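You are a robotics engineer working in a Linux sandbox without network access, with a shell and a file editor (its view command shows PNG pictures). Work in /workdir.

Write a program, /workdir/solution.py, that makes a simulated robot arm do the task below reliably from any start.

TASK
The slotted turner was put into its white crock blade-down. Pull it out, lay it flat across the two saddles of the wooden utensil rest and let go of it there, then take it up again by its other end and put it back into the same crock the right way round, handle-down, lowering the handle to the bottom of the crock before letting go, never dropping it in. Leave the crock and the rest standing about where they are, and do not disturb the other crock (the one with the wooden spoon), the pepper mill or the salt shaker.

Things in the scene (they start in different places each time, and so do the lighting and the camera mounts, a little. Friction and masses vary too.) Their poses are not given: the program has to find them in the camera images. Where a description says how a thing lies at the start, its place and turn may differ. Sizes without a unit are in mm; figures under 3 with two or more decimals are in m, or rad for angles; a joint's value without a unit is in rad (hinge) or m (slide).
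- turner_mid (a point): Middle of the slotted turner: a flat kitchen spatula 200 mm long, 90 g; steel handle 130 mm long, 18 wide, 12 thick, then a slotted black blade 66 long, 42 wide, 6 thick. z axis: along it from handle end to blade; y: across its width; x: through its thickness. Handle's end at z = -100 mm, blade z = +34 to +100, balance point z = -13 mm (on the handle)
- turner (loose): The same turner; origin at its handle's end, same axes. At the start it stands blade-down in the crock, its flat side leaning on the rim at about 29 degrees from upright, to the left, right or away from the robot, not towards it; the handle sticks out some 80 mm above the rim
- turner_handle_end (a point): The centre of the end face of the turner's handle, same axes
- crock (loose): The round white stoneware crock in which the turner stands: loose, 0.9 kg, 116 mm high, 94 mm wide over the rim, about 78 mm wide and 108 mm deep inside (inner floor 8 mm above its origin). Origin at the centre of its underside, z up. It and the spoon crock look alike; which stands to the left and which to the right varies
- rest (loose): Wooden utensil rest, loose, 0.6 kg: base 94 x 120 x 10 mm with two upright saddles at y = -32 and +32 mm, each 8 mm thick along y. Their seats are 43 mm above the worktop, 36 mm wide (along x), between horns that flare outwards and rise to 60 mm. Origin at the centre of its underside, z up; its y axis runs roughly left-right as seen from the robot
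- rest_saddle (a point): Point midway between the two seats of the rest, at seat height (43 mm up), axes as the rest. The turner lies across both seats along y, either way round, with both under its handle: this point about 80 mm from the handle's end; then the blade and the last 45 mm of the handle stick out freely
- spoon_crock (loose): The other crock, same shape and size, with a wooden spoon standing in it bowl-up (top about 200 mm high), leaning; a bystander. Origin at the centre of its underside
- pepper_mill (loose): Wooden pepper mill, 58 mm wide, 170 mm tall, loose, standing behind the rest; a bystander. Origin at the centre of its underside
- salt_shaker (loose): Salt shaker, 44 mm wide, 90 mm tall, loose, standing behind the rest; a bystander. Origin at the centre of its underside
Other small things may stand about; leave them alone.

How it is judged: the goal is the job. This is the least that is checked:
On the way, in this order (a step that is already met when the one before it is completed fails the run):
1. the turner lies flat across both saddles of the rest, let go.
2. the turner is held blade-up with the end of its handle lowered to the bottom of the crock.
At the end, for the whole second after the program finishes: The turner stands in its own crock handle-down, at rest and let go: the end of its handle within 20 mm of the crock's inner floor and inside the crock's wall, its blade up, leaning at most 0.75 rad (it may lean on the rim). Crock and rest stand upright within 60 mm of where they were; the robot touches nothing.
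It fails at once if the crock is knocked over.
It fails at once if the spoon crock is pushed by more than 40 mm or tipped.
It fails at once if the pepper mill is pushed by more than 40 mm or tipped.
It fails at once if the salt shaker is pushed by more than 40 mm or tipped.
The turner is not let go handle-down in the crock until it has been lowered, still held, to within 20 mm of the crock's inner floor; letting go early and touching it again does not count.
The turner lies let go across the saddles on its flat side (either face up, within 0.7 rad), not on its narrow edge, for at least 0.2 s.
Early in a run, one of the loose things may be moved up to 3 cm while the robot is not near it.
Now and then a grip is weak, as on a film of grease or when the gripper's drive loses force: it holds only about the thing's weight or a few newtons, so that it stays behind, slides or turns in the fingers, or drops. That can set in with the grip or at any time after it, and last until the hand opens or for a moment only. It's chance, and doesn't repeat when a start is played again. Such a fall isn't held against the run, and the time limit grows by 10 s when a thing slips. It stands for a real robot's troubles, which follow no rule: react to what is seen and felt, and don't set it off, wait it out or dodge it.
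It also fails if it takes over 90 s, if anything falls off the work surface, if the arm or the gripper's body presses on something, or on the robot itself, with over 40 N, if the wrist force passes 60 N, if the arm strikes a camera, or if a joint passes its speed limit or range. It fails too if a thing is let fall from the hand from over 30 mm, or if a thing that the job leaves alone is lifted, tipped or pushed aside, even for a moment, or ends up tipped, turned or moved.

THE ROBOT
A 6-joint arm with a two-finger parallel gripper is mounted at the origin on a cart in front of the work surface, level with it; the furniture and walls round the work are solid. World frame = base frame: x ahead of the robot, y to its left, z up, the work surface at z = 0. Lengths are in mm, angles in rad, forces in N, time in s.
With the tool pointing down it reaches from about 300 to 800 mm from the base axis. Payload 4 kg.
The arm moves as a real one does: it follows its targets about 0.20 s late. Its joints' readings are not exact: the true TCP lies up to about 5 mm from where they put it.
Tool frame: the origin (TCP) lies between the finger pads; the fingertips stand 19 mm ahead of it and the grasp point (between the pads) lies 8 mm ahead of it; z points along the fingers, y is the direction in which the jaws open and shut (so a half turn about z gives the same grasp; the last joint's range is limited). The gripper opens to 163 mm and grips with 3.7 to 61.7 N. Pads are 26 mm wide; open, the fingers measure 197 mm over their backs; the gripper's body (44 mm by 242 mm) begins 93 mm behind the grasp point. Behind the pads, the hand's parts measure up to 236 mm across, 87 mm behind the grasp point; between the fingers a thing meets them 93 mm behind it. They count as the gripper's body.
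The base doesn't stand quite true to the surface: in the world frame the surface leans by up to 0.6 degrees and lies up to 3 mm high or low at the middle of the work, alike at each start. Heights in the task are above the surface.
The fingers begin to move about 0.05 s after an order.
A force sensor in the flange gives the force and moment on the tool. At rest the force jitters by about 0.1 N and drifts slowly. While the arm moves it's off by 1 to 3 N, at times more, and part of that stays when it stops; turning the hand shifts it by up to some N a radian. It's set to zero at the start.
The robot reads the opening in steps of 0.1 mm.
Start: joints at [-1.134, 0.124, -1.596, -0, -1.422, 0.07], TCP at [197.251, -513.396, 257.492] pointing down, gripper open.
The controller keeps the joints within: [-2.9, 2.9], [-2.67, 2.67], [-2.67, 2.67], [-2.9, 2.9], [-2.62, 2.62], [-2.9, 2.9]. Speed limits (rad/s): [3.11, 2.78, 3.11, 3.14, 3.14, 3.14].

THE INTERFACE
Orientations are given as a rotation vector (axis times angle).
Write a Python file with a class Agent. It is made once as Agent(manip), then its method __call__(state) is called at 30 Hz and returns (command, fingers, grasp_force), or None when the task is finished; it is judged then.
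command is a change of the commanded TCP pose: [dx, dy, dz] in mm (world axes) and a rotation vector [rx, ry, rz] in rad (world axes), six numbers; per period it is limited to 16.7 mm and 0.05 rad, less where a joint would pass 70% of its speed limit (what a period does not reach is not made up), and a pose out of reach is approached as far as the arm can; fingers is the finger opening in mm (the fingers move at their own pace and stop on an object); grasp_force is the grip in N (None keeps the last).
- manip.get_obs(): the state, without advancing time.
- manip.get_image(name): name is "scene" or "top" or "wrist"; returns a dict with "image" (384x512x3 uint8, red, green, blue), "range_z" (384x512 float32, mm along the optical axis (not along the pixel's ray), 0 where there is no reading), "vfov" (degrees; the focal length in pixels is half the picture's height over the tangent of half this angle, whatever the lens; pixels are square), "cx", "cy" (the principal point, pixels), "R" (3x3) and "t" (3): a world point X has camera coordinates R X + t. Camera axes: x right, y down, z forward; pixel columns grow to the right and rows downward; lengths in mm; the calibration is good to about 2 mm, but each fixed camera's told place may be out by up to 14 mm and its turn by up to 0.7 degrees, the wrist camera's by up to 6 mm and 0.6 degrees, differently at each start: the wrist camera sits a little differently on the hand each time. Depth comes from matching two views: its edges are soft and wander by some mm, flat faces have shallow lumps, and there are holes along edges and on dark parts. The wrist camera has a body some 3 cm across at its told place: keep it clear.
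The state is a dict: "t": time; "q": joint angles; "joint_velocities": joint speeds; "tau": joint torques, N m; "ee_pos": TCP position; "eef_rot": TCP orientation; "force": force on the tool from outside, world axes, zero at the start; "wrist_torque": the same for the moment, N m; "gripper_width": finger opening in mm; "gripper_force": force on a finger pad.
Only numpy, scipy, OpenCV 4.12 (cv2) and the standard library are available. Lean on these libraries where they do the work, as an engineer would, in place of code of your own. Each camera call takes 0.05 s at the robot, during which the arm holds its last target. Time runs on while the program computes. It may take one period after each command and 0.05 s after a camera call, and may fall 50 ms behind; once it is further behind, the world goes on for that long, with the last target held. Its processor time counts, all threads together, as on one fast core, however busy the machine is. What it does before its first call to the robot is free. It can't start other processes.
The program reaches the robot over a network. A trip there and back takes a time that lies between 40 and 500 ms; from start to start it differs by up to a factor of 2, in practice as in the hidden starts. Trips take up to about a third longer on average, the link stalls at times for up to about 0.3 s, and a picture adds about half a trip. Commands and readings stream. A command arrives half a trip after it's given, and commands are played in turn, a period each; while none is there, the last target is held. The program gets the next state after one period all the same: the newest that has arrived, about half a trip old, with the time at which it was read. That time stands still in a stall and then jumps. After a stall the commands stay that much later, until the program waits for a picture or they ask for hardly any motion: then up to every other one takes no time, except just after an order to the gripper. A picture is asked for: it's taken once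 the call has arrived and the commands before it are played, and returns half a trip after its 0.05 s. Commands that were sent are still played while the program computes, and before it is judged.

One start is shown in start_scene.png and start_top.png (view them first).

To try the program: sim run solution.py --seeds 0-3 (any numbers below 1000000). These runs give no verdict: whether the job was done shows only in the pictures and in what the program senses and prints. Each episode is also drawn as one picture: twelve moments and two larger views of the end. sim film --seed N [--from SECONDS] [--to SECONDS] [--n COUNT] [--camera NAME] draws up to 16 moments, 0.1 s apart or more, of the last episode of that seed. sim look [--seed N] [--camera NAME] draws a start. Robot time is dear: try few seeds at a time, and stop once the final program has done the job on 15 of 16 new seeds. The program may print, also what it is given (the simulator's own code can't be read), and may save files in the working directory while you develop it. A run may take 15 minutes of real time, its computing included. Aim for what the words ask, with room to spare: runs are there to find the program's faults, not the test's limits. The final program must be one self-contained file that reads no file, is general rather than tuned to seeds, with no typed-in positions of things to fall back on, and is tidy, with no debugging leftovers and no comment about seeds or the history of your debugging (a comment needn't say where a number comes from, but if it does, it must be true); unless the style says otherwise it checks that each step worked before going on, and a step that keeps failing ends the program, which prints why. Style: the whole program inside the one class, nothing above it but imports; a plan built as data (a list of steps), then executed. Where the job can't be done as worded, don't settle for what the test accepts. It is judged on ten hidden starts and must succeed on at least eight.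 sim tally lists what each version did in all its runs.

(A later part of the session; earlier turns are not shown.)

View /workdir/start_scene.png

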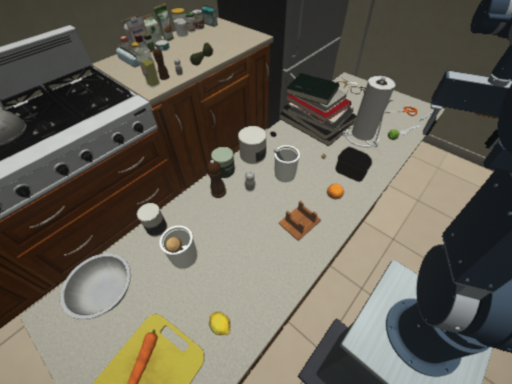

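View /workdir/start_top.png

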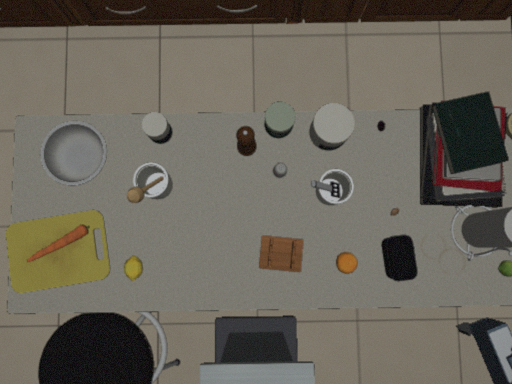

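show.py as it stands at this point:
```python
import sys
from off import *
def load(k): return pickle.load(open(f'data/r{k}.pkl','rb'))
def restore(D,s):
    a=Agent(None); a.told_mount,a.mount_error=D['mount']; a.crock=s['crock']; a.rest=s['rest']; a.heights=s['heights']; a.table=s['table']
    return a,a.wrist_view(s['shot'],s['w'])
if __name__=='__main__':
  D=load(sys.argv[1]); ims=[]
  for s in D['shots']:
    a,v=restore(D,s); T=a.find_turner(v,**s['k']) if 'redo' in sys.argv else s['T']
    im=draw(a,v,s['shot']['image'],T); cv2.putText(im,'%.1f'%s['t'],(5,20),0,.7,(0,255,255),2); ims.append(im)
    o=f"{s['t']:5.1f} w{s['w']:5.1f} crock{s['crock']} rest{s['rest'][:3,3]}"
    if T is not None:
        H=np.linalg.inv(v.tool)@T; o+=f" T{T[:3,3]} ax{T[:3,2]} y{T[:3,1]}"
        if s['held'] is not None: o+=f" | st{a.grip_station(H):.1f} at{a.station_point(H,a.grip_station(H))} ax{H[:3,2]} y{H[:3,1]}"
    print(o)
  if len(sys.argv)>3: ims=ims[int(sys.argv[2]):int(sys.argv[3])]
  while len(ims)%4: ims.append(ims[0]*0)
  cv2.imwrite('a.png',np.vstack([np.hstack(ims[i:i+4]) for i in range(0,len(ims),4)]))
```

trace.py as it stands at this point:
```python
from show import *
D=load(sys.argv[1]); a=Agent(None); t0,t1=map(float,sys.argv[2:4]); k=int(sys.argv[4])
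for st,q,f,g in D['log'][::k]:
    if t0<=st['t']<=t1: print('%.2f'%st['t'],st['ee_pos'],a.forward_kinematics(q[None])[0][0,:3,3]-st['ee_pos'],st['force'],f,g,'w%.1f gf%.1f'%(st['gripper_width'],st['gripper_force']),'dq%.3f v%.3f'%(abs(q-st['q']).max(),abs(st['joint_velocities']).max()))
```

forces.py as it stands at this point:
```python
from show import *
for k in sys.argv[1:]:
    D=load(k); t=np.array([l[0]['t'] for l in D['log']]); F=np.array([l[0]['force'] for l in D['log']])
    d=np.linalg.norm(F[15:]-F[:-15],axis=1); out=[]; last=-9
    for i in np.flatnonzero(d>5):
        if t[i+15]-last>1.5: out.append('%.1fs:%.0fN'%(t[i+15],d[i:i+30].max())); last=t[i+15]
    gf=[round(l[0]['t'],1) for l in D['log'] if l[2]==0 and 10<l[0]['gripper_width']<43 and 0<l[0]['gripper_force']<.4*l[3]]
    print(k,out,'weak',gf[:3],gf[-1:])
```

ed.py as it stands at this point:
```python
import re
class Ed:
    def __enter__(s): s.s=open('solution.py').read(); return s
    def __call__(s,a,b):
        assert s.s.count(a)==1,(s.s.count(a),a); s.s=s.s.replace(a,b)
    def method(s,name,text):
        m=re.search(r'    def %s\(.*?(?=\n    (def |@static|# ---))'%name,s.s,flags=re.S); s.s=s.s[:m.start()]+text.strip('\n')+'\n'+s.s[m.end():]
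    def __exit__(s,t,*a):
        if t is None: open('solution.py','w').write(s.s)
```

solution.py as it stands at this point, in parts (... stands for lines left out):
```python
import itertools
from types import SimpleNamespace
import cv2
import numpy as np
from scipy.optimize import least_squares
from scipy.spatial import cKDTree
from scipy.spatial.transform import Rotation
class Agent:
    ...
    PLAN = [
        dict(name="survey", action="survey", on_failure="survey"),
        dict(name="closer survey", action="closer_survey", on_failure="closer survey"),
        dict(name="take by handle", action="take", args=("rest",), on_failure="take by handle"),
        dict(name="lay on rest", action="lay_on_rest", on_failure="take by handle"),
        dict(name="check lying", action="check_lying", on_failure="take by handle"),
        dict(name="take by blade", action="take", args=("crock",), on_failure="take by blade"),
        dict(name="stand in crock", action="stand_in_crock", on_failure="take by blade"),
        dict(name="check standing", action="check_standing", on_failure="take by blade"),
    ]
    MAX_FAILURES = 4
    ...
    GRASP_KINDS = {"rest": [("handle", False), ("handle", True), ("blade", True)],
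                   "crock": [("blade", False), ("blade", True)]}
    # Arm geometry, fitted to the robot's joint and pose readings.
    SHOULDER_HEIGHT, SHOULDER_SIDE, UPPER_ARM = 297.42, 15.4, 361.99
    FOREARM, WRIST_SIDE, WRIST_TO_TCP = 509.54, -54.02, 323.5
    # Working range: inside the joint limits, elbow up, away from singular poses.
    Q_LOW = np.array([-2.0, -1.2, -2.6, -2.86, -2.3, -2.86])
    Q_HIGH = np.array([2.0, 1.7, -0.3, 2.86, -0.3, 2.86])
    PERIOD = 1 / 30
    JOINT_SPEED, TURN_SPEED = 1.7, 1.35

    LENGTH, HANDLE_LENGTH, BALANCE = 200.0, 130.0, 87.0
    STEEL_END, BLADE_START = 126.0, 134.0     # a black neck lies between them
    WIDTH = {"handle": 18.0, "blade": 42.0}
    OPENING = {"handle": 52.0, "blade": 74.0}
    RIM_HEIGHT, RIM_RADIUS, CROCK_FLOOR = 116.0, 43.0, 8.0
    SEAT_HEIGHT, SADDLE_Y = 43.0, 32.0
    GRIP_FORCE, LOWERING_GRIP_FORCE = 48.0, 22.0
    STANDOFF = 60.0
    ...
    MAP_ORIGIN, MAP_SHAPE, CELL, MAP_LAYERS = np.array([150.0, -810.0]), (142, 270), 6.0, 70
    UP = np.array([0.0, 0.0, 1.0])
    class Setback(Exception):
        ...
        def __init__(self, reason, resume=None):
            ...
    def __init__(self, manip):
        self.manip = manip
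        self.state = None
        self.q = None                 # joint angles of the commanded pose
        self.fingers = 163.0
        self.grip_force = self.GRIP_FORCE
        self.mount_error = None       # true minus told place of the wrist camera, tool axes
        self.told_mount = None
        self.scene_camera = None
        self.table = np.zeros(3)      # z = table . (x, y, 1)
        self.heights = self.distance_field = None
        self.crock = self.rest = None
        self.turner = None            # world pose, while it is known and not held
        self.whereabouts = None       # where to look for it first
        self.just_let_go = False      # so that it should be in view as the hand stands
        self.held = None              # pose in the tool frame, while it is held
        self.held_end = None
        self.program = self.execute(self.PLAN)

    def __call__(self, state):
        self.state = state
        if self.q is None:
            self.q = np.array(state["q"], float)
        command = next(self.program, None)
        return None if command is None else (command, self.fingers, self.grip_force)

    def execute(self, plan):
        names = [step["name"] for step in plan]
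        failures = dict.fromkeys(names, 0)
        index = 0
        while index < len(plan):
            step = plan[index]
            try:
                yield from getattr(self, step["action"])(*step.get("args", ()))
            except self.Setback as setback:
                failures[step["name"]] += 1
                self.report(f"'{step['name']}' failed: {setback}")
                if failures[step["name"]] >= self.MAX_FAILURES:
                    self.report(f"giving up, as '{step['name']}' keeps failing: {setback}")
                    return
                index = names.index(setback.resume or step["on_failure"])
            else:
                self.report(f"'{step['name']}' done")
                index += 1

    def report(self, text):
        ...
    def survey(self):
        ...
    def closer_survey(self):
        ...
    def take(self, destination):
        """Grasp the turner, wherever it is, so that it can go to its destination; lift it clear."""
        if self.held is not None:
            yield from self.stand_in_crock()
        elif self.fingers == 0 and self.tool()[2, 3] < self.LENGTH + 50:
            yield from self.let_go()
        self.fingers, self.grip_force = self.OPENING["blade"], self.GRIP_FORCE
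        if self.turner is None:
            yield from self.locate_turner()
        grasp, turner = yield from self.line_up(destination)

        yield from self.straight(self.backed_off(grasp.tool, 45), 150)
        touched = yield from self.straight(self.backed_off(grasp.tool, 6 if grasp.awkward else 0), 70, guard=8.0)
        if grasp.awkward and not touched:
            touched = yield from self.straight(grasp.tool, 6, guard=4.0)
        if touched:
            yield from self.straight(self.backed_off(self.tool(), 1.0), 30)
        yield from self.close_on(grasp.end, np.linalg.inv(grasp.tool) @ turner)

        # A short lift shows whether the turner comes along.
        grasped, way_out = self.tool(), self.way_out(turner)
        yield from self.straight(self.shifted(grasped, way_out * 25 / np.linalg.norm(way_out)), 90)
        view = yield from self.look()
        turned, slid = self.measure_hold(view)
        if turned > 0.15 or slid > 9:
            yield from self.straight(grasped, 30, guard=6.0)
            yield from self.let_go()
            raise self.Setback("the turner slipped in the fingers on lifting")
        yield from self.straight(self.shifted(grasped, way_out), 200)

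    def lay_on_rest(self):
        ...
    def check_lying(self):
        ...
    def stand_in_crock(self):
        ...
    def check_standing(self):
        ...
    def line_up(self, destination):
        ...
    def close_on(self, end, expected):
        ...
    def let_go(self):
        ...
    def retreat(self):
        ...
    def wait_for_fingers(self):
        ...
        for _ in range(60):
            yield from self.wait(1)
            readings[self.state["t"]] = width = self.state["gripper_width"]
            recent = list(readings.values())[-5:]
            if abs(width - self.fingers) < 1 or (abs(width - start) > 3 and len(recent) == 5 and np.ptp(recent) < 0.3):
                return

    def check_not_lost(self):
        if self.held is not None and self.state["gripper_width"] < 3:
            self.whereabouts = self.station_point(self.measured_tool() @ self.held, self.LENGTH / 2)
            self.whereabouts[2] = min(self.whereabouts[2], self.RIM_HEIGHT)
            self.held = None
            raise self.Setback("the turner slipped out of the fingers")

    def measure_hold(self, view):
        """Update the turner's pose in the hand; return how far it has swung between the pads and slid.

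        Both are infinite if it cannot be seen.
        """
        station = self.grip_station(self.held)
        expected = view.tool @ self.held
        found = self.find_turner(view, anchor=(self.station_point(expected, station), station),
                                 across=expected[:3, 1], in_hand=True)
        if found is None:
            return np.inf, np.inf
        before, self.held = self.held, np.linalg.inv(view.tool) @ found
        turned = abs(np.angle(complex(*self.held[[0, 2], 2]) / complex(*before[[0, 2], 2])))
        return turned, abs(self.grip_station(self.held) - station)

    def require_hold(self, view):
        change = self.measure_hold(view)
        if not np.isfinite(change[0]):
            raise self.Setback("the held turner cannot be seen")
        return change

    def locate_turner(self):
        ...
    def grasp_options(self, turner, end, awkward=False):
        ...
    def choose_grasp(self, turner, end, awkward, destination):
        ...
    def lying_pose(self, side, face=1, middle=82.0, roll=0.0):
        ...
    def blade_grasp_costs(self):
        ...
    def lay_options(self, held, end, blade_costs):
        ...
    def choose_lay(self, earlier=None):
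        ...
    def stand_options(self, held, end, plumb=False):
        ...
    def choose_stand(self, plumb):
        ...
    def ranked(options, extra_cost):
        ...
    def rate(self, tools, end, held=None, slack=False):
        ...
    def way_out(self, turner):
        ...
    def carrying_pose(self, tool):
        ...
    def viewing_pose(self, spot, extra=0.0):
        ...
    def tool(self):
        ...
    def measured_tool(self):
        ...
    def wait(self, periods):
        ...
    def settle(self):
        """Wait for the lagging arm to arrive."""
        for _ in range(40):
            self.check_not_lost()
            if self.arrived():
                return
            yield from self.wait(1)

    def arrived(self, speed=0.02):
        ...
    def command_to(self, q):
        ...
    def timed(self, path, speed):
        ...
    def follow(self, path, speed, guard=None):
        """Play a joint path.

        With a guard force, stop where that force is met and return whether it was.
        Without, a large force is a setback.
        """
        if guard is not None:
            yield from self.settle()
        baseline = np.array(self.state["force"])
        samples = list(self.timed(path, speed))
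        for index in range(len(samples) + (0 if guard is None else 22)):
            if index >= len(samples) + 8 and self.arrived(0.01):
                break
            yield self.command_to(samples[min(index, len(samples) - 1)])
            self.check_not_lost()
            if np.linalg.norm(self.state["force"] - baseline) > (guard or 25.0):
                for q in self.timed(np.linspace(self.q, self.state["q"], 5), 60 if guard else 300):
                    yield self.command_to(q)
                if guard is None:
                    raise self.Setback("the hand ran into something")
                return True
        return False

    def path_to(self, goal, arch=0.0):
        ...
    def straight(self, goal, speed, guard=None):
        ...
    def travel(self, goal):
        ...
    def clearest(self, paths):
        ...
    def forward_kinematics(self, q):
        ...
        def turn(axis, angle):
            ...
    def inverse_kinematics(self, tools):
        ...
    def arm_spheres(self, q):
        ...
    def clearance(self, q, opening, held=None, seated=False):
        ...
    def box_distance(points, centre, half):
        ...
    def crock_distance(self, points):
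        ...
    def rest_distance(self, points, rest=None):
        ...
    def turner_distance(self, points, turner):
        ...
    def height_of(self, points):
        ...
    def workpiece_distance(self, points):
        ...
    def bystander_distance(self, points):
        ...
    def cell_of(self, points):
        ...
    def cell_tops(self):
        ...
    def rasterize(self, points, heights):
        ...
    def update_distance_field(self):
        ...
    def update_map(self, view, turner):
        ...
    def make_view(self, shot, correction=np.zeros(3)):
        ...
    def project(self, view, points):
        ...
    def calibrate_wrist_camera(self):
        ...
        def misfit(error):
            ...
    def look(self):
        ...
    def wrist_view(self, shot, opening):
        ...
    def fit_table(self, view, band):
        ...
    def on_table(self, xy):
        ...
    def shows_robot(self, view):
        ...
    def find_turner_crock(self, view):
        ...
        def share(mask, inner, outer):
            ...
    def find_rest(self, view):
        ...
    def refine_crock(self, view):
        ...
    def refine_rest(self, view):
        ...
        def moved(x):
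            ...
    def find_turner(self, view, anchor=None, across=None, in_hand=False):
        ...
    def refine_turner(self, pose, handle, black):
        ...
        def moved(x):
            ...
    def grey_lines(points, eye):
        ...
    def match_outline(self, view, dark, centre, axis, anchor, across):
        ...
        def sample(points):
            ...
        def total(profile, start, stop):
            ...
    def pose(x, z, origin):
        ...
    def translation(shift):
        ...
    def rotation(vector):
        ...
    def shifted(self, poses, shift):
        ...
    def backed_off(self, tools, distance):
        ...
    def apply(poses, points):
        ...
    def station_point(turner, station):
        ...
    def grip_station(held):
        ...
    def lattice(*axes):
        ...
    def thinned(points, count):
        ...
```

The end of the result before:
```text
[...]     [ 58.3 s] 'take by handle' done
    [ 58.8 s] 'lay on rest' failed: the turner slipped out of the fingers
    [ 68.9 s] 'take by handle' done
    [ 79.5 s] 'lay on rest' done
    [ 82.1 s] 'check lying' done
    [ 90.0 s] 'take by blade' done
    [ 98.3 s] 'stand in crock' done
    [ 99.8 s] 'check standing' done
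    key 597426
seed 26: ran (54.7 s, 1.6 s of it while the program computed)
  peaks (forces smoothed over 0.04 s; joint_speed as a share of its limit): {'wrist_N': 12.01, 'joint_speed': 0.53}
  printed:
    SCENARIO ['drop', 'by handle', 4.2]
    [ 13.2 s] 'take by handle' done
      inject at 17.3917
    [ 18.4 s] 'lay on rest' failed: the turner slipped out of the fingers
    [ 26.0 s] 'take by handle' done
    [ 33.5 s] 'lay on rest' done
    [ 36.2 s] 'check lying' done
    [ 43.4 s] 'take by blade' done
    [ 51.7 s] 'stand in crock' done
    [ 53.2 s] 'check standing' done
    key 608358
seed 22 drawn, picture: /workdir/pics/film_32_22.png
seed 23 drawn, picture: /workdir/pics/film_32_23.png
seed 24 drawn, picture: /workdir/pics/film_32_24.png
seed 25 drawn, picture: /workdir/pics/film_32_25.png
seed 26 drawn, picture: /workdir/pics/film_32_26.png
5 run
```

```bash
cd /workdir; python3 show.py 596672 0 4| cut -c1-260; python3 trace.py 596672 15.7 17 2; cp a.png b.png; python3 show.py 597426 8 16 | tail -15| cut -c1-270; python3 trace.py 597426 43.5 48.4 4;python3 trace.py 597426 56 59 4; python3 forces.py 609897 597426 632865;python3 -c "
import cv2,numpy as np; cv2.imwrite('a.png',np.vstack([cv2.imread('a.png'),cv2.imread('b.png')]))"
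```

View /workdir/a.png

```text
  5.5 w 74.0 crock[ 586.23 -189.7    -0.8 ] rest[425.69 -16.25  -0.98] T[ 661.57 -190.2   189.33] ax[-0.5  -0.02 -0.87] y[-0.18  0.98  0.08]
  9.1 w 52.0 crock[ 581.62 -193.52   -1.26] rest[425.69 -16.25  -0.98] T[ 655.42 -188.96  182.45] ax[-0.49 -0.02 -0.87] y[ 0.01  1.   -0.03]
 13.4 w 17.6 crock[ 582.51 -192.42   -0.61] rest[425.69 -16.25  -0.98] T[ 660.89 -188.49  207.3 ] ax[-0.49 -0.02 -0.87] y[-0.01  1.   -0.02] | st20.6 at[-1.18  0.87  3.05] ax[0.93 0.   0.36] y[ 0.    1.   -0.02]
 16.6 w  3.8 crock[ 582.51 -192.42   -0.61] rest[425.54 -17.87  -0.23] T[500.17  74.29   8.17] ax[-0.63 -0.62  0.47] y[-0.25 -0.4  -0.88] | st168.9 at[114.47  32.24 144.78] ax[ 0.67  0.41 -0.62] y[0.63 0.14 0.77]
15.74 [489.9   -1.12 292.82] [-44.52  42.98 -41.64] [ 0.63  0.77 -0.69] 0.0 48.0 w17.6 gf47.9 dq0.136 v0.561
15.79 [481.3    7.99 288.18] [-36.03  34.   -38.12] [0.25 1.1  0.31] 0.0 48.0 w17.6 gf47.9 dq0.109 v0.522
15.87 [469.68  20.31 280.27] [-24.42  21.68 -30.27] [ 0.42  0.67 -0.79] 0.0 48.0 w17.6 gf47.9 dq0.073 v0.430
15.93 [462.32  27.93 273.64] [-17.06  14.06 -23.64] [-0.06  1.21 -0.92] 0.0 48.0 w17.6 gf47.9 dq0.051 v0.332
16.01 [454.84  35.06 264.82] [ -9.58   6.93 -14.82] [-0.22  1.29 -1.37] 0.0 48.0 w17.6 gf47.9 dq0.028 v0.207
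16.07 [451.24  37.71 260.12] [ -5.98   4.28 -10.12] [ 0.04  0.92 -0.08] 0.0 48.0 w19.8 gf0.0 dq0.018 v0.138
16.14 [448.38  39.41 256.41] [-3.12  2.58 -6.41] [-0.1   0.57  0.03] 0.0 48.0 w22.3 gf0.0 dq0.011 v0.077
16.20 [447.24  40.06 254.96] [-1.98  1.93 -4.96] [-0.19  0.08 -0.34] 0.0 48.0 w22.8 gf0.0 dq0.008 v0.049
16.27 [446.48  40.49 253.99] [-1.23  1.5  -3.99] [ 0.21  0.29 -0.21] 0.0 48.0 w22.9 gf0.0 dq0.006 v0.026
16.58 [445.51  41.28 251.37] [-0.25  0.71 -1.37] [0.16 0.31 0.37] 0.0 48.0 w3.8 gf0.0 dq0.003 v0.005
 43.6 w 52.0 crock[603.4  150.42  -0.58] rest[471.3  -36.25  -0.3 ] T[637.1   -3.14   4.29] ax[-0.68  0.73  0.01] y[ 0.73  0.68 -0.01]
 50.3 w 74.0 crock[603.21 150.76  -0.57] rest[471.03 -36.2   -0.28] T[623.85 -13.77   4.44] ax[-0.63  0.78  0.01] y[-0.78 -0.63  0.01]
 52.2 w 52.0 crock[603.21 150.76  -0.57] rest[470.45 -36.47   0.21] T[623.51 -12.02   4.65] ax[-0.63  0.77  0.01] y[-0.77 -0.63  0.02]
 57.6 w 17.6 crock[603.21 150.76  -0.57] rest[470.79 -36.32   0.14] T[624.01 -12.75  28.91] ax[-0.63  0.78  0.01] y[-0.78 -0.63  0.03] | st21.7 at[-0.05  0.51 15.85] ax[1. 0. 0.] y[ 0.   -1.   -0.01]
 60.9 w 74.0 crock[602.67 151.91  -0.82] rest[469.46 -35.55  -0.33] T[618.74 -30.06   4.23] ax[-0.59  0.81  0.01] y[-0.81 -0.59 -0.  ]
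 63.0 w 52.0 crock[602.67 151.91  -0.82] rest[470.32 -36.35   0.14] T[618.9  -30.07   4.41] ax[-0.58  0.81  0.01] y[-0.81 -0.58  0.  ]
 68.2 w 17.6 crock[602.67 151.91  -0.82] rest[470.8  -36.19   0.17] T[619.32 -30.97  28.83] ax[-0.58  0.82  0.01] y[-0.82 -0.58  0.02] | st21.9 at[-0.05  0.45 15.68] ax[1.   0.01 0.  ] y[ 0.01 -1.   -0.01]
 73.3 w 17.6 crock[605.59 150.59  -0.29] rest[470.8  -36.19   0.17] T[458.45  47.22 241.2 ] ax[ 0.14 -0.97 -0.2 ] y[ 0.99  0.14 -0.  ] | st22.0 at[-0.11  1.32 15.38] ax[1.   0.   0.01] y[ 0.   -1.   -0.01]
 75.3 w 17.6 crock[605.59 150.59  -0.29] rest[472.84 -34.78  -0.39] T[459.61  43.69  85.21] ax[ 0.14 -0.99  0.  ] y[0.99 0.14 0.  ] | st21.4 at[-0.05  1.51 15.67] ax[ 1. -0.  0.] y[-0.   -1.   -0.01]
 82.1 w 52.0 crock[605.59 150.59  -0.29] rest[473.53 -33.51  -0.48] T[460.26  47.22  48.89] ax[ 0.18 -0.98 -0.  ] y[0.98 0.18 0.01]
 85.1 w 74.0 crock[605.59 150.59  -0.29] rest[468.13 -33.7   -0.23] T[457.7   46.1   48.68] ax[ 0.19 -0.98 -0.  ] y[ 0.98  0.19 -0.02]
 89.3 w 41.5 crock[605.59 150.59  -0.29] rest[468.39 -33.85  -0.28] T[458.26  46.35  72.52] ax[ 0.19 -0.98  0.  ] y[ 0.98  0.19 -0.01] | st168.9 at[-0.71  1.96  3.63] ax[-0.98  0.01 -0.2 ] y[ 0.01  1.   -0.01]
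 92.7 w 41.5 crock[605.59 150.59  -0.29] rest[465.33 -34.23   0.39] T[601.84 164.23 145.63] ax[ 0.06 -0.26  0.96] y[0.97 0.25 0.  ] | st167.3 at[-0.72  1.17  3.75] ax[-0.98  0.   -0.19] y[ 0.01  1.   -0.01]
 97.1 w 41.8 crock[604.43 155.5   -1.01] rest[468.   -34.2    0.87] T[601.2  165.66  10.34] ax[ 0.07 -0.25  0.96] y[ 0.96  0.26 -0.  ] | st168.8 at[-0.66  1.53  3.6 ] ax[-0.98  0.01 -0.18] y[ 0.01  1.   -0.01]
 99.8 w 74.0 crock[603.63 155.54  -1.93] rest[466.81 -34.19  -0.03] T[597.91 179.78  12.31] ax[ 0.12 -0.51  0.85] y[-0.99 -0.15  0.05]
43.74 [602.52  38.37  81.85] [-0.57  0.58 -2.5 ] [0.44 0.35 0.72] 52.0 48.0 w52.0 gf0.0 dq0.004 v0.001
43.88 [602.53  38.39  81.81] [ -3.05   1.17 -12.28] [0.37 0.27 0.79] 52.0 48.0 w52.0 gf0.0 dq0.015 v0.002
43.97 [602.54  38.4   81.73] [ -3.92   1.37 -15.64] [0.2  0.42 0.89] 52.0 48.0 w52.0 gf0.0 dq0.020 v0.004
44.13 [602.62  38.35  78.61] [ -4.01   1.42 -12.53] [-0.07  0.71  1.22] 52.0 48.0 w52.0 gf0.0 dq0.015 v0.066
44.27 [601.74  38.19  72.01] [-3.13  1.58 -5.92] [0.31 0.29 1.08] 52.0 48.0 w52.0 gf0.0 dq0.007 v0.062
44.41 [600.08  38.37  68.25] [-1.51  1.44 -2.48] [-0.38  0.38  0.76] 52.0 48.0 w52.0 gf0.0 dq0.005 v0.019
44.51 [599.42  38.86  67.53] [-1.96  2.   -9.31] [-0.03  0.52  0.68] 52.0 48.0 w52.0 gf0.0 dq0.018 v0.011
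44.63 [599.2   39.21  67.28] [ -3.07   2.91 -18.06] [-0.19  0.74  0.71] 52.0 48.0 w52.0 gf0.0 dq0.034 v0.005
44.77 [599.35  39.57  66.08] [ -4.54   3.8  -25.85] [0.14 0.34 1.09] 52.0 48.0 w52.0 gf0.0 dq0.047 v0.060
44.94 [597.79  40.45  57.7 ] [ -4.3    4.17 -26.47] [0.14 0.07 0.73] 52.0 48.0 w52.0 gf0.0 dq0.048 v0.107
45.08 [595.96  41.3   48.5 ] [ -2.96   3.79 -20.64] [0.35 0.57 0.6 ] 52.0 48.0 w52.0 gf0.0 dq0.040 v0.116
45.21 [594.73  42.19  39.73] [ -1.74   2.9  -11.87] [-0.21  0.41  0.9 ] 52.0 48.0 w52.0 gf0.0 dq0.024 v0.119
45.34 [593.35  43.56  32.38] [-0.36  1.53 -4.52] [0.39 0.78 0.66] 52.0 48.0 w52.0 gf0.0 dq0.011 v0.062
45.48 [593.02  44.2   29.59] [-0.03  0.89 -1.73] [0.34 0.94 0.52] 52.0 48.0 w52.0 gf0.0 dq0.006 v0.021
45.58 [593.42  44.4   29.38] [-0.43  0.69 -1.52] [0.39 0.56 0.82] 52.0 48.0 w52.0 gf0.0 dq0.004 v0.010
45.74 [593.48  44.53  29.23] [-0.59  0.65 -2.03] [0.29 0.86 0.78] 52.0 48.0 w52.0 gf0.0 dq0.005 v0.003
45.88 [593.35  44.59  29.01] [-0.57  0.7  -2.57] [0.01 0.95 0.75] 52.0 48.0 w52.0 gf0.0 dq0.006 v0.003
45.99 [593.25  44.63  28.64] [-0.58  0.76 -2.96] [-0.1   0.83  1.04] 52.0 48.0 w52.0 gf0.0 dq0.007 v0.007
46.14 [593.09  44.75  27.89] [-0.53  0.75 -2.97] [-0.01  0.83  0.84] 52.0 48.0 w52.0 gf0.0 dq0.007 v0.008
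46.27 [592.95  44.85  27.19] [-0.5   0.76 -3.02] [0.28 0.71 0.85] 52.0 48.0 w52.0 gf0.0 dq0.007 v0.011
46.36 [592.87  44.93  26.69] [-0.54  0.78 -3.28] [-0.06  0.68  1.08] 52.0 48.0 w52.0 gf0.0 dq0.008 v0.011
46.54 [592.73  45.07  25.67] [-0.51  0.75 -3.03] [0.15 1.15 0.74] 52.0 48.0 w52.0 gf0.0 dq0.007 v0.010
46.67 [592.63  45.14  25.14] [-0.5   0.77 -3.16] [0.14 1.19 0.66] 52.0 48.0 w52.0 gf0.0 dq0.007 v0.005
46.77 [592.63  45.18  24.8 ] [-0.5   0.73 -2.82] [0.13 0.67 0.6 ] 52.0 48.0 w52.0 gf0.0 dq0.007 v0.009
46.92 [592.52  45.3   24.07] [-0.39  0.61 -2.08] [0.23 0.25 0.95] 52.0 48.0 w52.0 gf0.0 dq0.005 v0.008
47.06 [592.35  45.4   23.3 ] [-0.23  0.51 -1.32] [0.37 0.51 0.54] 0.0 48.0 w52.0 gf0.0 dq0.004 v0.007
47.20 [592.28  45.45  22.89] [-0.15  0.46 -0.91] [0.34 0.49 0.61] 0.0 48.0 w52.0 gf0.0 dq0.003 v0.006
47.34 [592.31  45.47  22.85] [-0.18  0.44 -0.87] [0.43 0.46 0.46] 0.0 48.0 w35.3 gf0.0 dq0.003 v0.001
47.47 [592.35  45.48  22.85] [-0.22  0.43 -0.87] [0.68 0.29 0.41] 0.0 48.0 w17.5 gf48.0 dq0.003 v0.002
47.61 [592.36  45.47  22.87] [-0.23  0.44  0.27] [0.4  0.58 1.44] 0.0 48.0 w17.5 gf48.0 dq0.002 v0.003
47.74 [592.37  45.49  22.87] [-0.24  0.42 10.22] [0.84 0.48 0.9 ] 0.0 48.0 w17.9 gf8.3 dq0.016 v0.001
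47.87 [592.38  45.48  22.87] [-0.25  0.43 21.1 ] [1.06 0.69 1.23] 0.0 48.0 w17.9 gf8.3 dq0.033 v0.002
47.99 [592.19  45.48  23.11] [-0.06  0.43 23.87] [ 1.27  0.46 -0.66] 0.0 48.0 w17.9 gf8.3 dq0.037 v0.056
48.14 [590.04  45.64  30.61] [ 2.08  0.27 16.37] [ 0.57  1.27 -0.18] 0.0 48.0 w16.9 gf8.2 dq0.023 v0.120
48.27 [590.77  45.93  41.19] [ 1.36 -0.02  5.79] [-0.72  0.9   0.33] 52.0 48.0 w1.2 gf0.0 dq0.007 v0.088
48.40 [592.37  46.13  46.48] [-0.24 -0.22  0.5 ] [-0.1   0.14  0.12] 52.0 48.0 w0.5 gf0.0 dq0.003 v0.030
56.02 [610.62   3.93  20.69] [-0.19  0.33 -0.88] [0.22 1.34 1.18] 0.0 48.0 w41.3 gf0.0 dq0.003 v0.001
56.12 [610.63   3.93  20.7 ] [-0.2   0.33 -0.89] [0.36 1.13 1.15] 0.0 48.0 w24.2 gf0.0 dq0.003 v0.002
56.28 [610.66   3.9   20.69] [-0.23  0.36 -0.88] [-0.22  1.09  1.2 ] 0.0 48.0 w17.6 gf48.0 dq0.003 v0.003
56.42 [610.65   3.9   20.69] [-0.22  0.36  0.28] [-0.17  1.25  0.97] 0.0 48.0 w17.6 gf48.0 dq0.002 v0.002
56.56 [610.66   3.9   20.7 ] [-0.23  0.36 10.22] [-0.05  1.14  1.02] 0.0 48.0 w17.6 gf48.0 dq0.016 v0.002
56.67 [610.66   3.91  20.69] [-0.23  0.36 21.11] [-0.02  1.23  0.92] 0.0 48.0 w17.6 gf48.0 dq0.035 v0.002
56.83 [610.12   3.85  21.23] [ 0.31  0.41 23.58] [ 0.23  0.91 -0.57] 0.0 48.0 w17.6 gf48.0 dq0.038 v0.093
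56.96 [608.07   3.7   28.17] [ 2.36  0.56 16.64] [ 0.04  0.75 -1.31] 0.0 48.0 w17.6 gf48.0 dq0.023 v0.124
57.08 [608.8    3.75  37.72] [1.63 0.51 7.09] [ 0.64 -0.03 -1.24] 0.0 48.0 w17.6 gf48.0 dq0.009 v0.101
57.22 [610.86   3.89  44.43] [-0.43  0.37  0.39] [ 0.01  0.38 -0.69] 0.0 48.0 w17.6 gf48.0 dq0.002 v0.033
57.70 [610.48   3.87  45.28] [-0.05  0.39  0.03] [-0.12  1.36 -0.56] 0.0 48.0 w17.6 gf48.0 dq0.002 v0.002
57.83 [610.47   3.87  45.29] [-0.03  0.39 10.23] [-0.4   1.09 -0.48] 0.0 48.0 w17.6 gf48.0 dq0.016 v0.002
57.96 [610.42   3.86  45.39] [ 0.01  0.41 32.95] [-0.46  1.3  -0.65] 0.0 48.0 w17.6 gf48.0 dq0.056 v0.008
58.10 [609.81   3.82  48.4 ] [ 0.63  0.44 47.9 ] [ 0.15  1.44 -1.42] 0.0 48.0 w17.6 gf48.0 dq0.081 v0.109
58.23 [609.68   3.81  61.46] [ 0.75  0.45 38.35] [ 0.46 -0.34 -1.58] 0.0 48.0 w17.6 gf48.0 dq0.063 v0.230
58.37 [611.5    3.93  82.45] [-1.09  0.34 20.21] [ 0.25  0.26 -0.9 ] 0.0 48.0 w17.6 gf48.0 dq0.037 v0.213
58.49 [612.57   4.01  96.05] [-2.8   0.34 25.1 ] [-0.05  0.58  0.09] 0.0 48.0 w17.6 gf48.0 dq0.049 v0.111
58.62 [611.14   3.89  99.52] [-4.96  0.92 55.63] [ 0.42  0.54 -0.14] 0.0 48.0 w17.9 gf10.0 dq0.106 v0.059
58.77 [609.18   3.75 103.45] [-9.75  1.94 85.4 ] [ 0.14  0.35 -0.74] 0.0 48.0 w3.0 gf0.0 dq0.270 v0.165
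58.89 [608.27   3.68 119.95] [-8.84  2.01 68.91] [-0.1   1.32 -0.57] 52.0 48.0 w0.5 gf0.0 dq0.244 v0.377
609897 ['13.7s:37N', '29.4s:15N', '47.8s:10N'] weak [11.6, 12.6] [12.6]
597426 ['21.3s:17N', '78.1s:20N', '96.6s:16N'] weak [12.0, 34.3, 47.6] [66.9]
632865 ['23.3s:24N', '42.9s:13N'] weak [11.8, 35.1, 35.1] [35.7]
```

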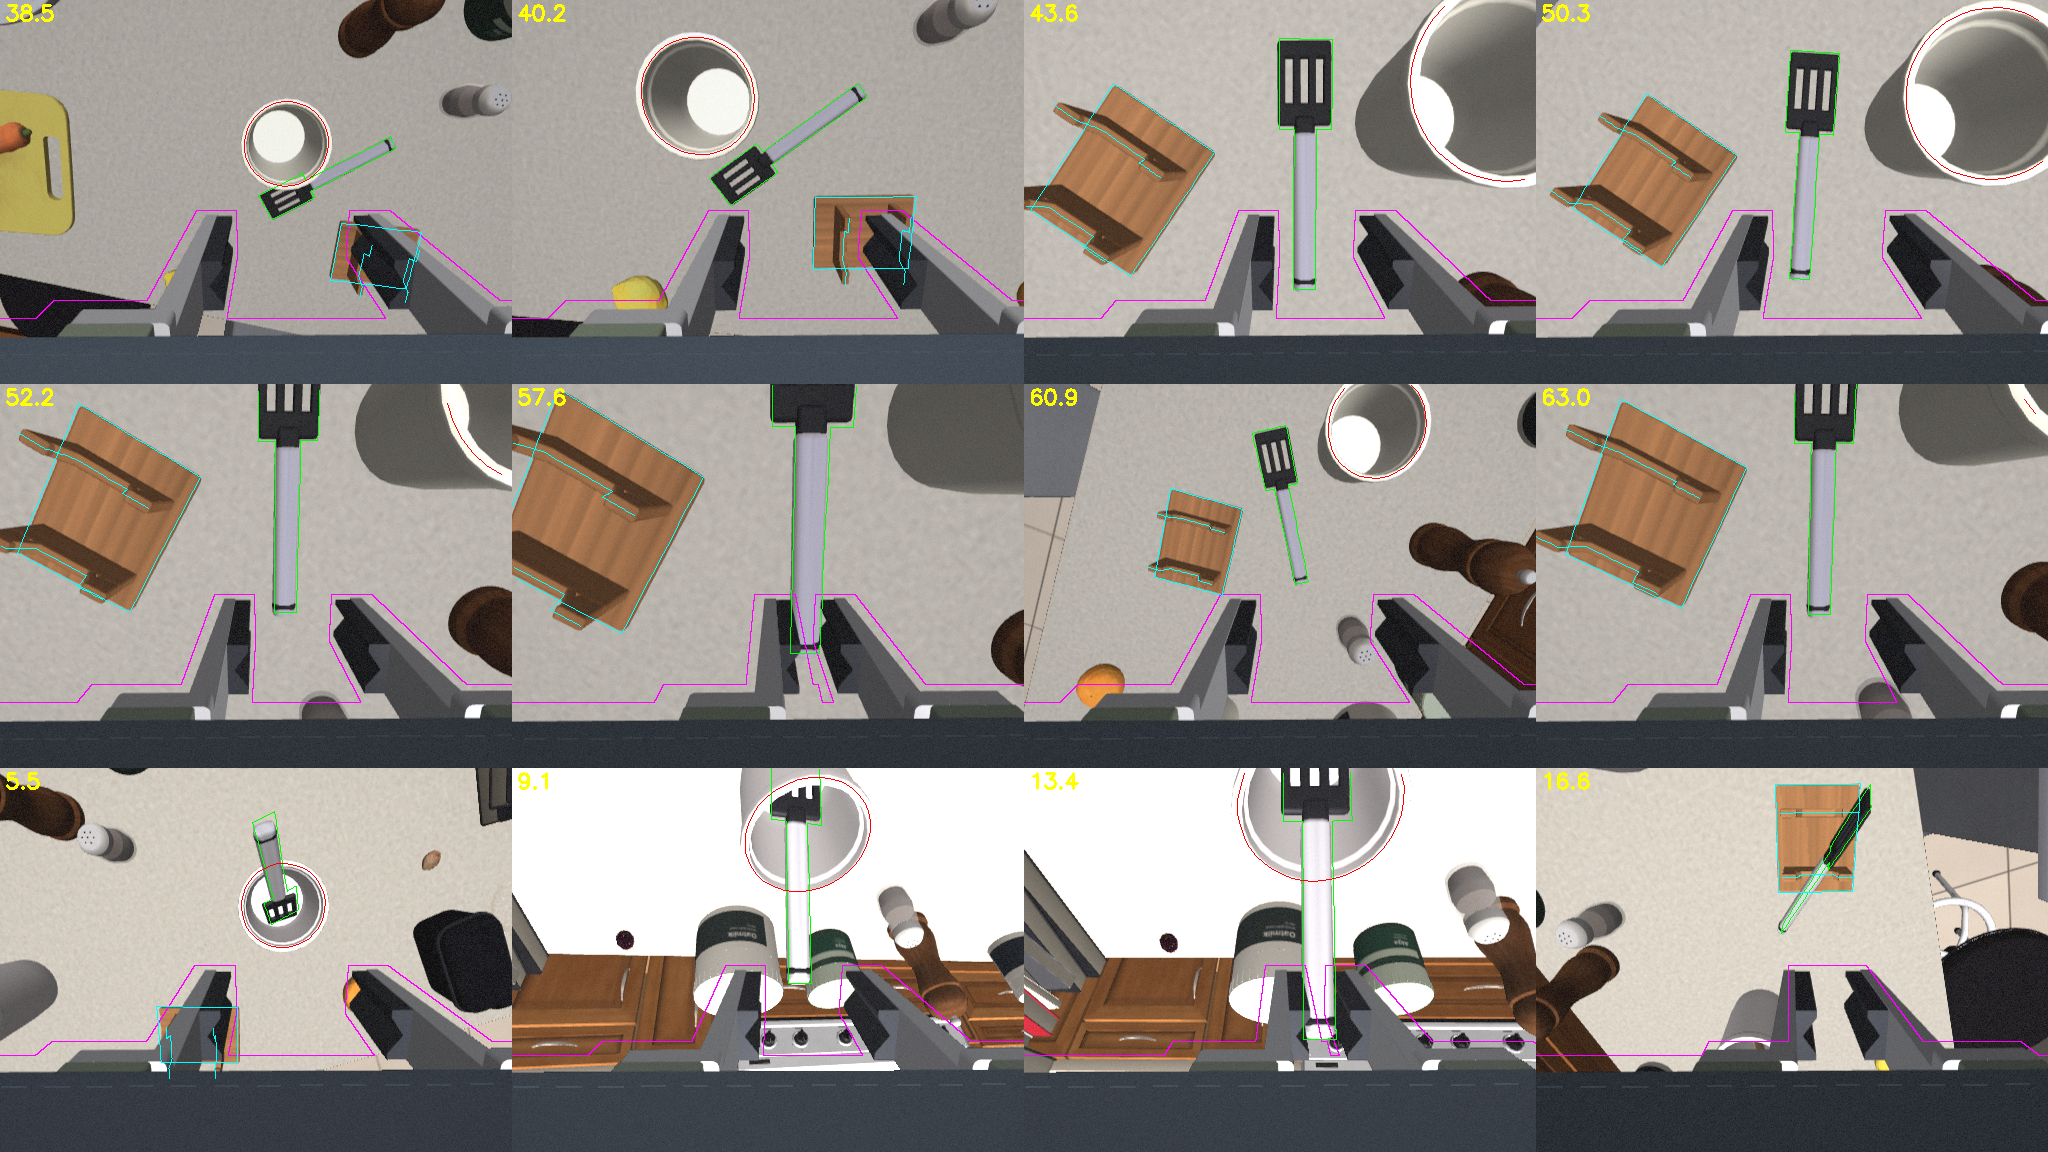

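```bash
cd /workdir; python3 - <<'E'
from ed import *
with Ed() as r:
    r("""                index = names.index(setback.resume or step["on_failure"])
""","""                index = names.index(setback.resume or step["on_failure"])
                yield from self.wait(12)
                self.hand_emptied()
""")
    r.method('check_not_lost','''
    def hand_emptied(self):
        """Whether the fingers have just shut on nothing; if so, note where the turner was lost."""
        if self.held is None or self.state["gripper_width"] > 3:
            return False
        self.whereabouts = self.station_point(self.measured_tool() @ self.held, self.LENGTH / 2)
        self.whereabouts[2] = min(self.whereabouts[2], self.RIM_HEIGHT)
        self.held = None
        return True

    def check_not_lost(self):
        if self.hand_emptied():
            raise self.Setback("the turner slipped out of the fingers")
''')
    r("""        if found is None:
            return np.inf, np.inf
""","""        if found is None or self.turner_distance(view.tool[:3, 3], found) > 25:
            return np.inf, np.inf
""")
    r("Both are infinite if it cannot be seen.","Both are infinite if it is not to be seen between the pads.")
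    r('"the held turner cannot be seen"','"the turner is not to be seen in the hand"')
    r("""            yield from self.straight(grasped, 30, guard=6.0)
""","""            self.grip_force = self.LOWERING_GRIP_FORCE / 2
            yield from self.straight(grasped, 15, guard=4.0)
""")
    r("6 if grasp.awkward else 0","5 if grasp.awkward else 0")
    r("self.straight(grasp.tool, 6, guard=4.0)","self.straight(grasp.tool, 4, guard=3.0)")
    r("""        self.state = None
""","""        self.state = None
        self.stale_periods = 0        # for how long no new reading has arrived
""")
    r("""        self.state = state
""","""        self.stale_periods = self.stale_periods + 1 if self.state and state["t"] == self.state["t"] else 0
        self.state = state
""")
    r("""            yield self.command_to(samples[min(index, len(samples) - 1)])
""","""            yield self.command_to(samples[min(index, len(samples) - 1)])
            while speed < self.FEELING_SPEED and self.stale_periods > 1:
                yield from self.wait(1)
""")
    r("""    JOINT_SPEED, TURN_SPEED = 1.7, 1.35
""","""    JOINT_SPEED, TURN_SPEED = 1.7, 1.35
    FEELING_SPEED = 20.0      # slower moves feel for contact, and halt while the link stalls
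""")
E
python3 mkdev.py; sim run solution.py --seeds 100-107 | grep -v "' done" ; awk 'length>120' solution.py | wc -l
```

```text
seed 100: ran (43.96 s, 1.34 s of it while the program computed)
  peaks (forces smoothed over 0.04 s; joint_speed as a share of its limit): {'wrist_N': 14.13, 'joint_speed': 0.54}
  printed:
seed 101: ran (44.81 s, 1.14 s of it while the program computed)
  peaks (forces smoothed over 0.04 s; joint_speed as a share of its limit): {'wrist_N': 12.45, 'joint_speed': 0.53}
  printed:
seed 102: ran (45.66 s, 1.3 s of it while the program computed)
  peaks (forces smoothed over 0.04 s; joint_speed as a share of its limit): {'wrist_N': 11.78, 'joint_speed': 0.53}
  printed:
seed 103: ran (43.87 s, 1.38 s of it while the program computed)
  peaks (forces smoothed over 0.04 s; joint_speed as a share of its limit): {'wrist_N': 13.74, 'joint_speed': 0.53}
  printed:
seed 104: ran (41.65 s, 1.32 s of it while the program computed)
  peaks (forces smoothed over 0.04 s; joint_speed as a share of its limit): {'wrist_N': 14.33, 'joint_speed': 0.53}
  printed:
seed 105: ran (47.28 s, 1.18 s of it while the program computed)
  peaks (forces smoothed over 0.04 s; joint_speed as a share of its limit): {'wrist_N': 15.98, 'joint_speed': 0.54}
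  printed:
seed 106: ran (53.8 s, 1.43 s of it while the program computed)
  peaks (forces smoothed over 0.04 s; joint_speed as a share of its limit): {'wrist_N': 13.31, 'joint_speed': 0.54}
  printed:
    [ 15.3 s] 'take by handle' failed: the turner slipped in the fingers on lifting
seed 107: ran (43.29 s, 1.18 s of it while the program computed)
  peaks (forces smoothed over 0.04 s; joint_speed as a share of its limit): {'wrist_N': 14.77, 'joint_speed': 0.53}
  printed:
seed 100 drawn, picture: /workdir/pics/film_40_100.png
seed 101 drawn, picture: /workdir/pics/film_40_101.png
seed 102 drawn, picture: /workdir/pics/film_40_102.png
seed 103 drawn, picture: /workdir/pics/film_40_103.png
seed 104 drawn, picture: /workdir/pics/film_40_104.png
seed 105 drawn, picture: /workdir/pics/film_40_105.png
seed 106 drawn, picture: /workdir/pics/film_40_106.png
seed 107 drawn, picture: /workdir/pics/film_40_107.png
8 run
5
```

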